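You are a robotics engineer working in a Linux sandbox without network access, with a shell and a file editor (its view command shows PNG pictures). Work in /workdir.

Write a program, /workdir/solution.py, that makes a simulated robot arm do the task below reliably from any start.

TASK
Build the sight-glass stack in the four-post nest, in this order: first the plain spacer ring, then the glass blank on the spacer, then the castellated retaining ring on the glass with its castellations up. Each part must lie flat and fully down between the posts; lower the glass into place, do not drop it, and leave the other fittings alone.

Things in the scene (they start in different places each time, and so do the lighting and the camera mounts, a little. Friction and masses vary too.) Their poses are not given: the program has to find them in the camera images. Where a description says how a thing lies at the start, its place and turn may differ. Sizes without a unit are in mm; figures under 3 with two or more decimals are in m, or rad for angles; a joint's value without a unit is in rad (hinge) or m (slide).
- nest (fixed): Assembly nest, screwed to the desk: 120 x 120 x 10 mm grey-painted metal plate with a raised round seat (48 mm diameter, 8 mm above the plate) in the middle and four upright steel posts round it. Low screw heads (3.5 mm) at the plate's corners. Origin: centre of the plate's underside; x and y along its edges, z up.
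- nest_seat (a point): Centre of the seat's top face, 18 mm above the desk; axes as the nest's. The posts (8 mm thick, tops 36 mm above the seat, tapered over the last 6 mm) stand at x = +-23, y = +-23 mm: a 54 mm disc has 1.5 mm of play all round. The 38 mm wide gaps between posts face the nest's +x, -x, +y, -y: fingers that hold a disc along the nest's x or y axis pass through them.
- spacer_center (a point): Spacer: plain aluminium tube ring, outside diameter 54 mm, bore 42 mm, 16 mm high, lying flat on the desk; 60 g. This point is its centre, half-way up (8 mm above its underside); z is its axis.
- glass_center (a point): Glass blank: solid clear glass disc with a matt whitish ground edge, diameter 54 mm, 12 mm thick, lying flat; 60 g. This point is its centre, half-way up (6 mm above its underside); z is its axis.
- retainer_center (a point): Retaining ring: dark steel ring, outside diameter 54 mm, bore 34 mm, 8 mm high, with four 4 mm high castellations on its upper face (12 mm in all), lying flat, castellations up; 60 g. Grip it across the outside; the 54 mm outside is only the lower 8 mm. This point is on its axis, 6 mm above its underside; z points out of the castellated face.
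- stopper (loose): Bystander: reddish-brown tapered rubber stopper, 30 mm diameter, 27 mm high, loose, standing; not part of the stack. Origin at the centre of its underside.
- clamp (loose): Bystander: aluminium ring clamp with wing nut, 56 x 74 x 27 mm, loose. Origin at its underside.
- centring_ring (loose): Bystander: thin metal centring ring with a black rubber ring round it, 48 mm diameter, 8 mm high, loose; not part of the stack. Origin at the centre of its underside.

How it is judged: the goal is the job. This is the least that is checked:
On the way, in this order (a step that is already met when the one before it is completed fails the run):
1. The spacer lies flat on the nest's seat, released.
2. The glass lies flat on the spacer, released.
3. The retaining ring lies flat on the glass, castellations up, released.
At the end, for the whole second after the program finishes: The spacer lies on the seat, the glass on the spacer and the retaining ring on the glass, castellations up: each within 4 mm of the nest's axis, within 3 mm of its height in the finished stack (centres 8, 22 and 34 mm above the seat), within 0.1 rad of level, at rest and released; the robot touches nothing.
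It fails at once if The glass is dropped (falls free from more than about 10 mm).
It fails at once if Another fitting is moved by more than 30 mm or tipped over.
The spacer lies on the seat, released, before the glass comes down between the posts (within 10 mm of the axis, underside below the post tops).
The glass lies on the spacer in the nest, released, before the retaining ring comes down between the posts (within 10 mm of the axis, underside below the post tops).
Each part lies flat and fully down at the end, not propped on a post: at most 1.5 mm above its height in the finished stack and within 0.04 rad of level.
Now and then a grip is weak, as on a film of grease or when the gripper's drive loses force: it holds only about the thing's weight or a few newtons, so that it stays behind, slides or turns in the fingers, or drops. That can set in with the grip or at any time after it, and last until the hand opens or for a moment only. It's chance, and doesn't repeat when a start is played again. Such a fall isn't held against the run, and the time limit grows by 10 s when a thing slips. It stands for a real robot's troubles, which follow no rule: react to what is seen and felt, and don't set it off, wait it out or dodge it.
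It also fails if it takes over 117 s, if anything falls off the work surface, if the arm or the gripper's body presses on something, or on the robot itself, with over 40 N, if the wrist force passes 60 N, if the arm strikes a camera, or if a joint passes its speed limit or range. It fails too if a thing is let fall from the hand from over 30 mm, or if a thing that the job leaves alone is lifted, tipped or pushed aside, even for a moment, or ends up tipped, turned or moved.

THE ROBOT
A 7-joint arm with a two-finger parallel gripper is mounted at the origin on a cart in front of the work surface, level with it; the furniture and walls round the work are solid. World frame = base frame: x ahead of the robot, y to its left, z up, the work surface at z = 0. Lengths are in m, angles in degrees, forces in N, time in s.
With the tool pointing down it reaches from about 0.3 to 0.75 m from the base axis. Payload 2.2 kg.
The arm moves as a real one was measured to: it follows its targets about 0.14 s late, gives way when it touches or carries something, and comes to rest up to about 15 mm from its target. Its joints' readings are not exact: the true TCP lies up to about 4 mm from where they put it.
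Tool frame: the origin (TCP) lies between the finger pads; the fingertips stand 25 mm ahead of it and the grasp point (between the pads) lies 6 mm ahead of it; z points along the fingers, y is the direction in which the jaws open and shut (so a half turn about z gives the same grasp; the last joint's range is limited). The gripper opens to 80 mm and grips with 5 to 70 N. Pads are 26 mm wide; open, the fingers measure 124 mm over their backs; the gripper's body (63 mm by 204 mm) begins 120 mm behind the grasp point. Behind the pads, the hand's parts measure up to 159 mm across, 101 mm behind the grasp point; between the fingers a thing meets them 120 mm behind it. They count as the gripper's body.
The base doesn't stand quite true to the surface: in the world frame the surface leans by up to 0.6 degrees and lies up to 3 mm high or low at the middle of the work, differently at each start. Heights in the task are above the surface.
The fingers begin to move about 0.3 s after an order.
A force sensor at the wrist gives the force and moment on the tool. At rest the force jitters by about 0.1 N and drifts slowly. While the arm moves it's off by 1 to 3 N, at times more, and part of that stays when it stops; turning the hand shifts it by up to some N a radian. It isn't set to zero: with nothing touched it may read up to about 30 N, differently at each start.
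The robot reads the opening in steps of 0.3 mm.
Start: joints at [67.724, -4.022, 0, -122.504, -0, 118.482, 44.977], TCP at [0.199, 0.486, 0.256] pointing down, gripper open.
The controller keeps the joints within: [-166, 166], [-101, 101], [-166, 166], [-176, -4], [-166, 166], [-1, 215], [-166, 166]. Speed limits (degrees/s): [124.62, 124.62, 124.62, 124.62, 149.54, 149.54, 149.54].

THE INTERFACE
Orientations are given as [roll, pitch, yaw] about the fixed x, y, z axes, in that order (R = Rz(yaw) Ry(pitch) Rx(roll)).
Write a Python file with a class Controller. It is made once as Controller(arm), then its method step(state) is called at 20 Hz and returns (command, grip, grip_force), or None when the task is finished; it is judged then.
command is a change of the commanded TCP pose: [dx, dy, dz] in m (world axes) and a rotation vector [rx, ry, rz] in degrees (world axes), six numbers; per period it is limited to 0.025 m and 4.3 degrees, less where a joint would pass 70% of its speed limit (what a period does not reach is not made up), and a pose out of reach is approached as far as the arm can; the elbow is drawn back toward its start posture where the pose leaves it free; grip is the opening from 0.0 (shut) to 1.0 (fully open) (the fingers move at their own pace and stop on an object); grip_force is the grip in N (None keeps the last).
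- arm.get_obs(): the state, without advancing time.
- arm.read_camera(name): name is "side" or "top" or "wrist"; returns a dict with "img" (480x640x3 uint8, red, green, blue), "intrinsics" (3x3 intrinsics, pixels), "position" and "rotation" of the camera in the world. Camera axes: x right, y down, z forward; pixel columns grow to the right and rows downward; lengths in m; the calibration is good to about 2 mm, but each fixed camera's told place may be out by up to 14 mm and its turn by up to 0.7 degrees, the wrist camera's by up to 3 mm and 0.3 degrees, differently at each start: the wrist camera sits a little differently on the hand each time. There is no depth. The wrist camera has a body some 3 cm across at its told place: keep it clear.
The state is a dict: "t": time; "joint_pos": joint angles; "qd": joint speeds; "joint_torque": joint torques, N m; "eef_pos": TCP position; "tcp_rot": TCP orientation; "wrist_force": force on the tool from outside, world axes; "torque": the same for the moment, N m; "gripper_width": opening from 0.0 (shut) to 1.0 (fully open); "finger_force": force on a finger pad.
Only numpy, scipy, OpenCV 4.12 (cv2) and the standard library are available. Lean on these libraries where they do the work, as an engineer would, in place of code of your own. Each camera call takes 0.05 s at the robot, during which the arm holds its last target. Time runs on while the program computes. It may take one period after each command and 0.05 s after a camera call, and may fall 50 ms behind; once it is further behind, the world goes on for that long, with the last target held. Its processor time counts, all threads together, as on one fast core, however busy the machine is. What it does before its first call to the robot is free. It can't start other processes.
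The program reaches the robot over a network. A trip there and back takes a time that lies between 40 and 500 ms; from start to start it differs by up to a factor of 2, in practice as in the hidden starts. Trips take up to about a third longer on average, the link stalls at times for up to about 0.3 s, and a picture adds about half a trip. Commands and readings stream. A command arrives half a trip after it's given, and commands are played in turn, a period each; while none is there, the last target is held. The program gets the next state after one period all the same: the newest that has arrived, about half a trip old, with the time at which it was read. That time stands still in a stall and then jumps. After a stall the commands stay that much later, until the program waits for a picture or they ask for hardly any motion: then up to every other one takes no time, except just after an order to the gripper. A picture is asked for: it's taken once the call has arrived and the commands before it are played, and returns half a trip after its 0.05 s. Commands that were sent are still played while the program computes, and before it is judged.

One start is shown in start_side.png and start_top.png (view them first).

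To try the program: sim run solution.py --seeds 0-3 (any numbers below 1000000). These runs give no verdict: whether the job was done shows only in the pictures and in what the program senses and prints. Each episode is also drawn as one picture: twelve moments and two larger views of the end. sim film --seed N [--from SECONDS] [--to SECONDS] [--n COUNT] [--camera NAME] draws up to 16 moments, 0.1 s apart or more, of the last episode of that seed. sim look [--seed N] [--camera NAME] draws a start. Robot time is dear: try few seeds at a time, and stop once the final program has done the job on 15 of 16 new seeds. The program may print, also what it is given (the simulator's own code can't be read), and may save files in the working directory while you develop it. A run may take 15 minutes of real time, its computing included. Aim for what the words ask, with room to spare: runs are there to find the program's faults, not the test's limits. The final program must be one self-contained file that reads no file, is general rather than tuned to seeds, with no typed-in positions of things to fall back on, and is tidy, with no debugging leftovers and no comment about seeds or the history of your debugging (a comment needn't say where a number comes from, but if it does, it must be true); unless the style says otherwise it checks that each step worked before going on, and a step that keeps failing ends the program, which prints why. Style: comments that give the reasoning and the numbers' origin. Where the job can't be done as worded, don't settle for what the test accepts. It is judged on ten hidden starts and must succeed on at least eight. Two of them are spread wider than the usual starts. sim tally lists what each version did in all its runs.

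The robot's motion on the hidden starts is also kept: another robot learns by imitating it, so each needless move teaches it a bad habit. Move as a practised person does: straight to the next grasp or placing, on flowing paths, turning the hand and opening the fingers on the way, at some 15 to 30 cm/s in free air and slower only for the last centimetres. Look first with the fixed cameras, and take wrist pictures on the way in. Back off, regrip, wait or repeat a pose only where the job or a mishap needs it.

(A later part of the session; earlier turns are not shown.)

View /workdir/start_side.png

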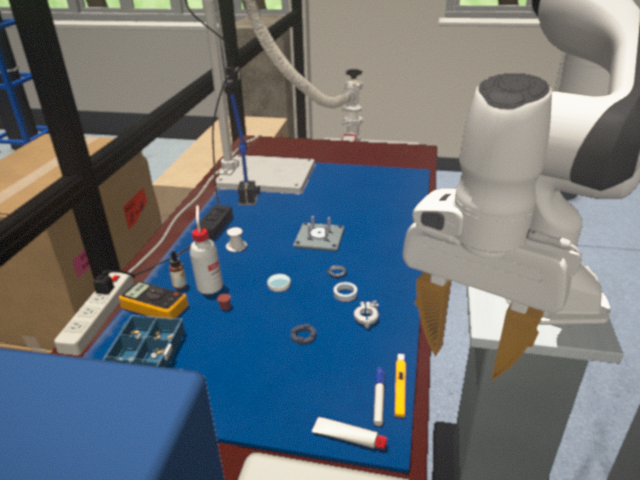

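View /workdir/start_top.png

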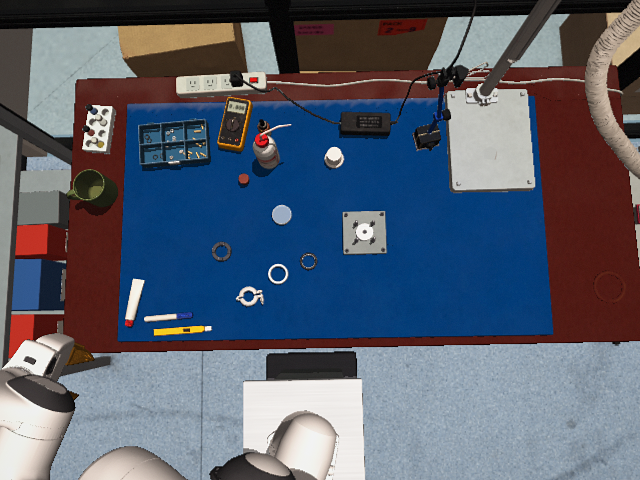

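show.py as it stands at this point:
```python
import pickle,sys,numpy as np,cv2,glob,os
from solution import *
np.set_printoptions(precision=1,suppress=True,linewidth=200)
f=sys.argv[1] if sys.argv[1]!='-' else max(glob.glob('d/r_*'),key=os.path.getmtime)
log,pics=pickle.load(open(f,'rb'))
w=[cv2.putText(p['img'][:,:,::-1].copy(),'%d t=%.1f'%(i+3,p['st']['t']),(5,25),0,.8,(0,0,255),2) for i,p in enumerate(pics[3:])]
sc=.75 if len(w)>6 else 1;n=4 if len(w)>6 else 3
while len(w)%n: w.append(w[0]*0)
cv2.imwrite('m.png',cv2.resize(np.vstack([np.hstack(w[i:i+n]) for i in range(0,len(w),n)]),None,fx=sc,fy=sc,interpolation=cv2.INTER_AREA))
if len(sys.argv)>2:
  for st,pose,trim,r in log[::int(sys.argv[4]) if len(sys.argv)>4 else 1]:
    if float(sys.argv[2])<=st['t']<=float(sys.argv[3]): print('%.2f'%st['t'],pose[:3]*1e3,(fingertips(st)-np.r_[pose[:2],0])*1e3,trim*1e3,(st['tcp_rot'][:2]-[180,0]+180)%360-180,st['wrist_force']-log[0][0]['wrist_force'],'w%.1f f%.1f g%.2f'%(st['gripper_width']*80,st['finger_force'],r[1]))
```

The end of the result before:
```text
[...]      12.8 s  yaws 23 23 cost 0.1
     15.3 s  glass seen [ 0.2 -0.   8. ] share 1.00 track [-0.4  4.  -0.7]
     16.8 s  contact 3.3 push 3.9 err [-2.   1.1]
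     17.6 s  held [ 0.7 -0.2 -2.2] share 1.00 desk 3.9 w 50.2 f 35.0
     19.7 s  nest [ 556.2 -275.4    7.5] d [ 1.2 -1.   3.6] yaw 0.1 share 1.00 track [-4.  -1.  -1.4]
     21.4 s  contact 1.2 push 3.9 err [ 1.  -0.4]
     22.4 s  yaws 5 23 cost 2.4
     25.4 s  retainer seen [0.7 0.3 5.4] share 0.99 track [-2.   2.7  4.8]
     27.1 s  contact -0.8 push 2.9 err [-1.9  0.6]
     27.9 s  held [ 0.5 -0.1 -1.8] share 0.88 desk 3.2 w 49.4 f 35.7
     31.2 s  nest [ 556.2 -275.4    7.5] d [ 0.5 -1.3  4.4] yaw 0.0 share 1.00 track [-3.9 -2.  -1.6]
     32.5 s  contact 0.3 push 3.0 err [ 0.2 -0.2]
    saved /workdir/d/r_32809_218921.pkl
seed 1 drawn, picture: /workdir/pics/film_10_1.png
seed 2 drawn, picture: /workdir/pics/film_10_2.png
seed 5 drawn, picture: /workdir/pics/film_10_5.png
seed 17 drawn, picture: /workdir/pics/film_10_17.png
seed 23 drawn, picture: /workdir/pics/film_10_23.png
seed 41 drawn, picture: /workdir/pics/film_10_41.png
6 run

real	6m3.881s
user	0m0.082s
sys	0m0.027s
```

```bash
cd /workdir; python3 show.py d/r_33213_218756.pkl 26.8 28.7;  python3 show.py d/r_34190_218790.pkl 17.5 24.5 2; python3 show.py d/r_34190_218790.pkl 29 34 3
```

View /workdir/m.png

View /workdir/pics/film_10_1.png

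```text
26.83 [539.4 265.6   5.9] [ 0.1 -1.1 34.1] [ 0. -0.] [-0.1 -0.2] [-0.4 -0.5 -0.2] w71.9 f0.0 g0.90
26.88 [539.4 265.6   4.9] [-0.3 -1.2 28.4] [ 0. -0.] [-0.1 -0.1] [-0.4  0.5  0.5] w71.9 f0.0 g0.90
26.93 [539.4 265.6   3.9] [-0.7 -1.2 23.1] [ 0. -0.] [-0.1 -0.1] [-0.1 -0.2  0.7] w71.9 f0.0 g0.90
26.98 [539.4 265.6   2.9] [-0.9 -1.3 18.4] [ 0. -0.] [-0. -0.] [ 0.2 -0.7 -0.5] w71.9 f0.0 g0.90
27.03 [539.4 265.6   1.9] [-1.1 -1.3 14.4] [ 0. -0.] [-0. -0.] [ 0.6 -0.1 -1.1] w71.9 f0.0 g0.90
27.08 [539.4 265.6   0.9] [-1.3 -1.3 11.1] [ 0. -0.] [0. 0.] [ 0.7 -0.8 -0.2] w71.9 f0.0 g0.90
27.12 [539.4 265.6  -0.1] [-1.4 -1.4  9.3] [ 0. -0.] [0. 0.] [ 0.1 -0.4 -0. ] w71.9 f0.0 g0.00
27.17 [539.4 265.6  -1.1] [-1.5 -1.4  7.2] [ 0. -0.] [0. 0.] [ 0.1 -0.2  0.2] w71.9 f0.0 g0.00
27.23 [539.4 265.6  -2.1] [-1.6 -1.4  5.3] [ 0. -0.] [0.1 0. ] [-0.2 -0.2  0.1] w71.9 f0.0 g0.00
27.28 [539.4 265.6  -3.1] [-1.6 -1.3  4.3] [ 0. -0.] [ 0.1 -0. ] [-0.2  0.2  0.1] w71.9 f0.0 g0.00
27.32 [539.4 265.6  -4.1] [-1.6 -1.3  3.9] [ 0. -0.] [ 0.1 -0. ] [-0.4 -0.1  1.5] w71.9 f0.8 g0.00
27.36 [539.4 265.6  -5.1] [-1.6 -1.2  3.7] [ 0. -0.] [ 0.1 -0. ] [-1.1 -0.5  3.1] w71.9 f1.7 g0.00
27.41 [539.4 265.6   3.7] [-1.6 -1.2  3.7] [ 0. -0.] [ 0.1 -0. ] [-0.7 -1.   3.2] w71.9 f1.7 g0.00
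27.43 [539.4 265.6   3.7] [-1.6 -1.2  3.7] [ 0. -0.] [ 0.1 -0. ] [-0.8 -1.   3. ] w71.9 f1.4 g0.00
27.45 [539.4 265.6   3.7] [-1.6 -1.2  3.7] [ 0. -0.] [ 0.1 -0. ] [-0.9 -0.8  3.3] w71.9 f1.5 g0.00
27.45 [539.4 265.6   3.7] [-1.6 -1.2  3.7] [ 0. -0.] [ 0.1 -0. ] [-0.9 -0.8  3.3] w71.9 f1.5 g0.00
27.45 [539.4 265.6   3.7] [-1.6 -1.2  3.7] [ 0. -0.] [ 0.1 -0. ] [-0.9 -0.8  3.3] w71.9 f1.5 g0.00
27.66 [539.4 265.6   3.7] [-1.6 -1.2  3.6] [ 0. -0.] [ 0.1 -0. ] [-1.3 -1.   4.1] w71.9 f1.9 g0.00
27.68 [539.4 265.6   3.7] [-1.6 -1.3  3.6] [ 0. -0.] [ 0.1 -0. ] [-1.2 -1.   4.3] w71.9 f2.1 g0.00
27.73 [539.4 265.6   3.7] [-1.5 -1.3  3.6] [ 0. -0.] [ 0.1 -0. ] [-1.5 -0.8  4.7] w71.9 f2.3 g0.00
27.77 [539.4 265.6   3.7] [-1.5 -1.3  3.6] [ 0. -0.] [ 0.1 -0. ] [-1.7 -1.1  4.7] w71.9 f2.3 g0.00
27.88 [539.4 265.6   3.8] [-0.4 -1.   3.5] [ 0. -0.] [-0.1 -0.2] [-0.8 -0.7  4.9] w64.5 f2.6 g0.00
28.57 [539.4 265.6   4.6] [ 0.1 -0.1  3.8] [ 0. -0.] [-0.1 -0.3] [-1.5 -0.9  4.5] w49.4 f35.6 g0.00
28.61 [539.4 265.6   6.9] [ 0.1 -0.   3.8] [ 0. -0.] [-0.1 -0.3] [-1.5 -1.1  4.5] w49.4 f35.6 g0.00
28.63 [539.4 264.9  10.9] [0.1 0.6 3.8] [ 0. -0.] [-0.1 -0.3] [-1.5 -0.8  4.5] w49.4 f35.6 g0.00
28.68 [539.5 263.3  16.8] [0.  2.3 3.8] [ 0. -0.] [-0.1 -0.3] [-1.7 -1.   4.6] w49.4 f35.6 g0.00
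17.53 [540.2 223.6  -5.8] [-0.2  0.3  4.3] [ 0. -0.] [0.1 0.2] [-2.9 -0.7  0.2] w71.9 f0.0 g0.00
17.63 [540.2 223.6  -7.8] [0.1 0.3 3. ] [ 0. -0.] [0.2 0.1] [-5.  -1.9  5. ] w71.9 f2.6 g0.00
17.73 [540.2 223.6   2.9] [0.1 0.3 2.9] [ 0. -0.] [0.2 0.1] [-5.2 -1.9  5.9] w71.9 f2.8 g0.00
17.82 [540.2 223.6   2.9] [0.6 1.3 3.1] [ 0. -0.] [0.3 0. ] [-2.9  0.5  3.3] w68.7 f1.5 g0.00
18.40 [540.2 223.6   3.9] [3.6 2.1 3. ] [ 0. -0.] [ 0.7 -0.3] [-3.2 -0.7  1.9] w51.0 f9.5 g0.00
18.49 [540.  223.   10.1] [3.8 2.6 3. ] [ 0. -0.] [ 0.7 -0.3] [-3.4 -0.7  2. ] w51.0 f9.5 g0.00
18.61 [538.5 218.3  23.8] [5.3 7.3 3. ] [ 0. -0.] [ 0.7 -0.3] [-3.4 -0.7  1.9] w51.0 f9.5 g0.00
18.70 [535.1 207.   42.4] [ 8.8 18.6  3. ] [ 0. -0.] [ 0.7 -0.3] [-3.5 -0.9  2.1] w51.0 f9.5 g0.00
18.80 [529.4 188.4  61.1] [14.  36.9  3.3] [ 0. -0.] [ 0.6 -0.2] [-2.6 -0.3  0.4] w51.0 f9.2 g0.00
18.85 [521.9 164.2  74.8] [20.4 60.3  4. ] [ 0. -0.] [ 0.4 -0.1] [-2.5 -0.3 -1.3] w51.0 f9.3 g0.00
18.97 [513.9 137.9  81. ] [26.6 83.7  9.9] [ 0. -0.] [-0.   0.3] [-3.   0.4 -2.3] w51.0 f9.5 g0.00
18.97 [505.8 111.5  81.9] [ 34.7 110.    9.9] [ 0. -0.] [-0.   0.3] [-3.   0.4 -2.3] w51.0 f9.5 g0.00
19.19 [497.7  85.1  81.9] [ 41.  115.5  44.5] [ 0. -0.] [-0.2  0.4] [-3.2 -0.5 -0.2] w51.0 f9.5 g0.00
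19.32 [489.6  58.7  81.9] [ 45.3 122.   66. ] [ 0. -0.] [-0.1  0.2] [-2.7 -1.   0.4] w51.0 f9.5 g0.00
19.39 [481.6  32.4  81.9] [ 49.6 136.9  74.1] [ 0. -0.] [-0.   0.1] [-2.9  0.7 -0.9] w51.0 f9.5 g0.00
19.47 [473.5   6.   81.9] [ 52.7 148.9  79.1] [ 0. -0.] [0.  0.1] [-2.6  0.3  0.8] w51.0 f9.5 g0.00
19.56 [465.4 -20.4  81.9] [ 53.2 152.8  81.9] [ 0. -0.] [-0.1  0.2] [-2.  -0.3 -1.1] w51.0 f9.5 g0.00
19.70 [457.3 -46.8  81.9] [ 50.2 139.1  81.7] [ 0. -0.] [-0.1  0.2] [-3.6 -0.9 -0.9] w51.0 f9.5 g0.00
19.81 [449.2 -73.2  81.9] [ 48.7 134.4  80.4] [ 0. -0.] [-0.1  0.2] [-2.8 -1.1 -0.4] w51.0 f9.5 g0.00
19.91 [441.1 -99.6  81.9] [ 47.7 133.3  79.8] [ 0. -0.] [-0.2  0.2] [-5.4 -0.8 -1.5] w51.0 f9.5 g0.00
20.01 [ 433.1 -125.9   81.9] [ 46.9 133.3  79.8] [ 0. -0.] [-0.1  0.2] [-3.9 -3.  -0.1] w51.0 f9.5 g0.00
20.07 [ 425.  -152.3   81.9] [ 49.1 142.1  80. ] [ 0. -0.] [-0.1  0.2] [-3.2 -1.6  0.5] w51.0 f9.5 g0.00
20.15 [ 416.9 -178.6   81.9] [ 50.5 148.6  80.3] [ 0. -0.] [-0.1  0.1] [-2.1 -0.8 -1.5] w51.0 f9.5 g0.00
20.32 [ 409.5 -202.8   81.9] [ 42.9 129.1  81. ] [ 0. -0.] [-0.1  0.1] [-2.3 -1.5  0.2] w51.0 f9.5 g0.00
20.38 [ 403.8 -221.4   81.9] [ 43.4 132.4  81.2] [ 0. -0.] [-0.1  0.1] [-2.5 -0.8 -1.6] w51.0 f9.5 g0.00
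20.50 [ 400.3 -232.8   81.9] [ 35.6 111.3  81.5] [ 0. -0.] [-0.   0.1] [-4.   0.7 -1.1] w51.0 f9.5 g0.00
20.61 [ 398.9 -237.4   81.9] [27.8 87.9 81.6] [ 0. -0.] [0.  0.1] [-2.4  1.1 -0.7] w51.0 f9.5 g0.00
20.68 [ 398.7 -238.1   81.9] [21.  69.7 81.6] [ 0. -0.] [0.1 0.1] [-2.2  1.2 -1.2] w51.0 f9.5 g0.00
21.27 [ 398.9 -238.    79.7] [-3.4 -1.3 81.9] [ 0. -0.] [0.  0.1] [-3.5 -0.6 -0.7] w51.0 f9.5 g0.00
21.39 [ 399.9 -237.5   74.9] [-3.5 -0.2 81.6] [ 0. -0.] [0.1 0.1] [-3.  -0.8 -0.8] w51.0 f9.5 g0.00
21.49 [ 401.  -237.    69.9] [-4.3 -0.3 81.5] [ 0. -0.] [0.1 0.1] [-2.9 -1.  -0.7] w51.0 f9.5 g0.00
21.61 [ 401.2 -236.9   64.9] [-4.5 -0.1 81.4] [ 0. -0.] [0.1 0.1] [-3.4 -1.1 -0.6] w51.0 f9.5 g0.00
21.68 [ 401.2 -236.9   59.9] [-4.2  0.4 80.8] [ 0. -0.] [0.1 0.1] [-4.  -0.9  0.4] w51.0 f9.5 g0.00
21.80 [ 401.2 -236.9   54.9] [-2.1  0.5 78.1] [ 0.  -0.4] [ 0.1 -0.1] [-3.1 -1.5 -0.6] w51.0 f9.5 g0.00
21.88 [ 401.2 -236.9   49.9] [-0.9  0.8 74.5] [-0.1 -0.8] [ 0.1 -0.1] [-2.6 -2.3  0.7] w51.0 f9.5 g0.00
22.00 [ 401.2 -236.9   44.9] [-0.3  1.1 68.8] [ 0. -1.] [ 0.1 -0.1] [-2.5 -1.4 -0.5] w51.0 f9.5 g0.00
22.10 [ 401.2 -236.9   40.3] [ 0.1  1.1 63.9] [ 0.  -1.1] [ 0.1 -0.1] [-2.8 -1.4  0.2] w51.0 f9.5 g0.00
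22.18 [ 401.2 -236.9   37. ] [-0.1  1.2 60. ] [ 0.  -1.1] [ 0.1 -0.1] [-2.9 -1.1  0.5] w51.0 f9.5 g0.00
22.30 [ 401.2 -236.9   34.6] [-0.7  1.1 53.6] [ 0.3 -1.3] [ 0.1 -0.1] [-3.  -1.  -0.4] w51.0 f9.5 g0.00
22.38 [ 401.2 -236.9   32.6] [-1.   0.8 49.5] [ 0.4 -1.4] [ 0.1 -0.1] [-2.3 -1.5  0.4] w51.0 f9.5 g0.00
22.51 [ 401.2 -236.9   30.6] [-1.2  0.4 43.5] [ 0.4 -1.4] [ 0.1 -0.1] [-3.1 -1.  -0.6] w51.0 f9.5 g0.00
22.57 [ 401.2 -236.9   28.6] [-1.2  0.3 40.5] [ 0.4 -1.4] [ 0.1 -0. ] [-2.7 -1.7 -0.5] w51.0 f9.5 g0.00
22.68 [ 401.2 -236.9   26.6] [-1.3  0.3 36.5] [ 0.4 -1.4] [0. 0.] [-3.1 -0.7 -0.3] w51.0 f9.5 g0.00
22.77 [ 401.2 -236.9   24.6] [-1.3  0.2 34.1] [ 0.4 -1.4] [0. 0.] [-3.8 -1.3 -0.4] w51.0 f9.5 g0.00
22.90 [ 401.2 -236.9   22.6] [-0.9  0.1 32. ] [ 0.4 -1.4] [ 0. -0.] [-3.6 -0.9  1.8] w51.0 f9.6 g0.00
22.98 [ 401.2 -236.9   20.6] [-0.4 -0.  31.8] [ 0.4 -1.4] [ 0.  -0.1] [-3.5 -0.9  2. ] w51.0 f9.5 g0.00
23.09 [ 401.2 -236.9   18.6] [ 0.1 -0.4 31.4] [ 0.4 -1.4] [ 0.1 -0.2] [-3.3 -0.9  1.3] w51.0 f9.4 g0.00
23.20 [ 401.2 -236.9   16.6] [ 0.2 -0.6 29.7] [ 0.4 -1.4] [ 0.1 -0.3] [-3.  -0.8  1.4] w51.3 f9.5 g0.00
23.29 [ 401.2 -236.9   14.6] [ 0.5 -0.7 28.8] [ 0.4 -1.4] [ 0.1 -0.3] [-5.5  0.4 10.1] w48.9 f35.0 g0.00
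23.41 [ 401.2 -236.9   28.8] [ 0.5 -0.8 28.8] [ 0.4 -1.4] [ 0.1 -0.3] [-6.   0.8 10.9] w48.9 f35.0 g0.00
23.49 [ 401.2 -236.9   28.8] [ 0.6 -0.8 28.7] [ 0.4 -1.4] [ 0.1 -0.3] [-6.5  0.5 11.7] w48.9 f35.0 g0.90
23.57 [ 401.2 -236.9   28.8] [ 0.7 -0.9 28.8] [ 0.4 -1.4] [ 0.2 -0.4] [-6.4  0.6 11.5] w48.9 f35.0 g0.90
23.69 [ 401.2 -236.9   28.8] [ 0.7 -1.  28.7] [ 0.4 -1.4] [ 0.2 -0.4] [-6.9  0.6 11.8] w48.9 f35.0 g0.90
23.81 [ 401.2 -236.9   28.8] [ 0.8 -1.1 28.9] [ 0.4 -1.4] [ 0.2 -0.4] [-6.3  0.5  8.1] w48.9 f35.0 g0.90
23.87 [ 401.2 -236.9   28.8] [ 0.8 -1.1 28.9] [ 0.4 -1.4] [ 0.2 -0.4] [-6.2  0.3  8.2] w48.9 f35.0 g0.90
24.47 [ 401.2 -236.9   29.9] [ 1.2 -0.3 28.8] [ 0.3 -1.1] [ 0.3 -0.4] [-3.2 -1.2  0.2] w71.9 f0.0 g0.90
29.05 [479.1 121.   -8.8] [-0.6 -0.4  2. ] [ 0. -0.] [ 0.1 -0. ] [-2.9 -1.5  1.4] w71.9 f0.7 g0.00
29.19 [479.1 121.    1.3] [-0.2 -0.3  1.3] [ 0. -0.] [ 0.1 -0.1] [-4.2 -0.9  4.3] w70.3 f2.1 g0.00
29.79 [479.1 121.    2.2] [3.8 3.2 1.3] [ 0. -0.] [ 0.4 -0.7] [-4.9 -0.   3.8] w47.1 f35.2 g0.00
29.95 [478.6 118.7  14.4] [4.3 5.5 1.3] [ 0. -0.] [ 0.4 -0.7] [-5.  0.  4.] w47.1 f35.2 g0.00
30.10 [475.4 104.3  40.8] [ 7.5 20.   1.3] [ 0. -0.] [ 0.4 -0.6] [-4.6 -0.2  3.5] w47.1 f35.2 g0.00
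30.26 [468.6  73.9  67.2] [12.6 49.6  3.1] [ 0. -0.] [ 0.3 -0.2] [-2.9 -0.6 -1.7] w46.8 f35.0 g0.00
30.42 [459.9  34.7  79.3] [18.8 82.  14.5] [ 0. -0.] [-0.2  0.4] [-2.6 -0.3 -2.7] w46.8 f35.0 g0.00
30.56 [451.1  -5.1  80.3] [ 27.5 105.7  37.8] [ 0. -0.] [-0.4  0.6] [-2.3 -0.  -1.8] w46.8 f35.0 g0.00
30.63 [442.3 -44.9  80.3] [ 35.2 131.2  52.6] [ 0. -0.] [-0.3  0.5] [-3.9 -0.7 -0.4] w46.8 f35.0 g0.00
30.63 [433.5 -84.8  80.3] [ 44.  171.1  52.6] [ 0. -0.] [-0.3  0.5] [-3.9 -0.7 -0.4] w46.8 f35.0 g0.00
30.98 [ 424.6 -124.6   80.3] [ 32.5 127.2  84. ] [ 0. -0.] [-0.1 -0.1] [-4.3 -4.5 -0.2] w46.8 f35.0 g0.00
31.17 [ 415.8 -164.4   80.3] [ 33.6 155.6  81.1] [ 0. -0.] [-0.2  0.3] [-2.8  0.8 -0.9] w46.8 f35.0 g0.00
31.29 [ 407.5 -202.    80.3] [ 37.3 168.7  79. ] [ 0. -0.] [-0.2  0.3] [-2.5 -0.8 -1. ] w46.8 f35.0 g0.00
31.47 [ 401.8 -227.4   80.3] [ 32.5 142.7  78.6] [ 0. -0.] [-0.1  0.3] [-3.4 -1.8 -1.3] w46.8 f35.0 g0.00
31.62 [ 399.8 -236.8   80.3] [ 23.5 107.7  78.9] [ 0. -0.] [-0.1  0.3] [-2.5 -3.2 -0.7] w46.8 f35.0 g0.00
31.77 [ 399.6 -237.5   79.5] [13.6 72.6 79.8] [ 0. -0.] [0.1 0.1] [-2.3 -2.3 -1.6] w46.8 f35.0 g0.00
32.48 [ 400.6 -237.3   73.3] [-3.9 -0.3 79.3] [ 0. -0.] [-0.   0.2] [-3.3 -0.8 -0.6] w46.8 f35.0 g0.00
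32.65 [ 401.6 -237.1   65.8] [-4.6  0.  79.3] [ 0. -0.] [-0.   0.2] [-3.8 -1.3 -0.8] w46.8 f35.0 g0.00
32.81 [ 401.7 -237.1   58.3] [-4.3  0.9 78.7] [ 0. -0.] [0.  0.2] [-3.4 -0.8 -0.8] w46.8 f35.0 g0.00
32.93 [ 401.7 -237.1   51.6] [-2.2  1.  75.9] [ 0.2 -0.3] [ 0.1 -0. ] [-3.9 -1.5 -0.6] w46.8 f35.0 g0.00
33.08 [ 401.7 -237.1   47.3] [-0.7  1.  69.1] [ 0.3 -0.8] [ 0.1 -0.1] [-3.5 -1.4 -0.8] w46.8 f35.0 g0.00
33.23 [ 401.7 -237.1   44.3] [-0.2  0.9 59.8] [ 0.3 -0.9] [ 0. -0.] [-2.9 -1.5 -1.1] w46.8 f35.0 g0.00
33.34 [ 401.7 -237.1   41.3] [-0.7  1.1 53.7] [ 0.5 -1. ] [0. 0.] [-2.8  0.1 -0.7] w46.8 f35.0 g0.00
33.56 [ 401.7 -237.1   38.3] [-1.   0.4 46.1] [ 0.5 -1. ] [-0.   0.1] [-3.3 -1.  -0.7] w46.8 f35.0 g0.00
33.70 [ 401.7 -237.1   35.3] [-0.4  0.  44.6] [ 0.5 -1. ] [-0. -0.] [-4.  -0.8  2.9] w46.8 f36.6 g0.00
33.86 [ 401.7 -237.1   44.7] [ 0.2 -0.3 44.5] [ 0.5 -1. ] [ 0.  -0.1] [-4.4 -0.6  3.1] w46.8 f36.8 g0.90
```

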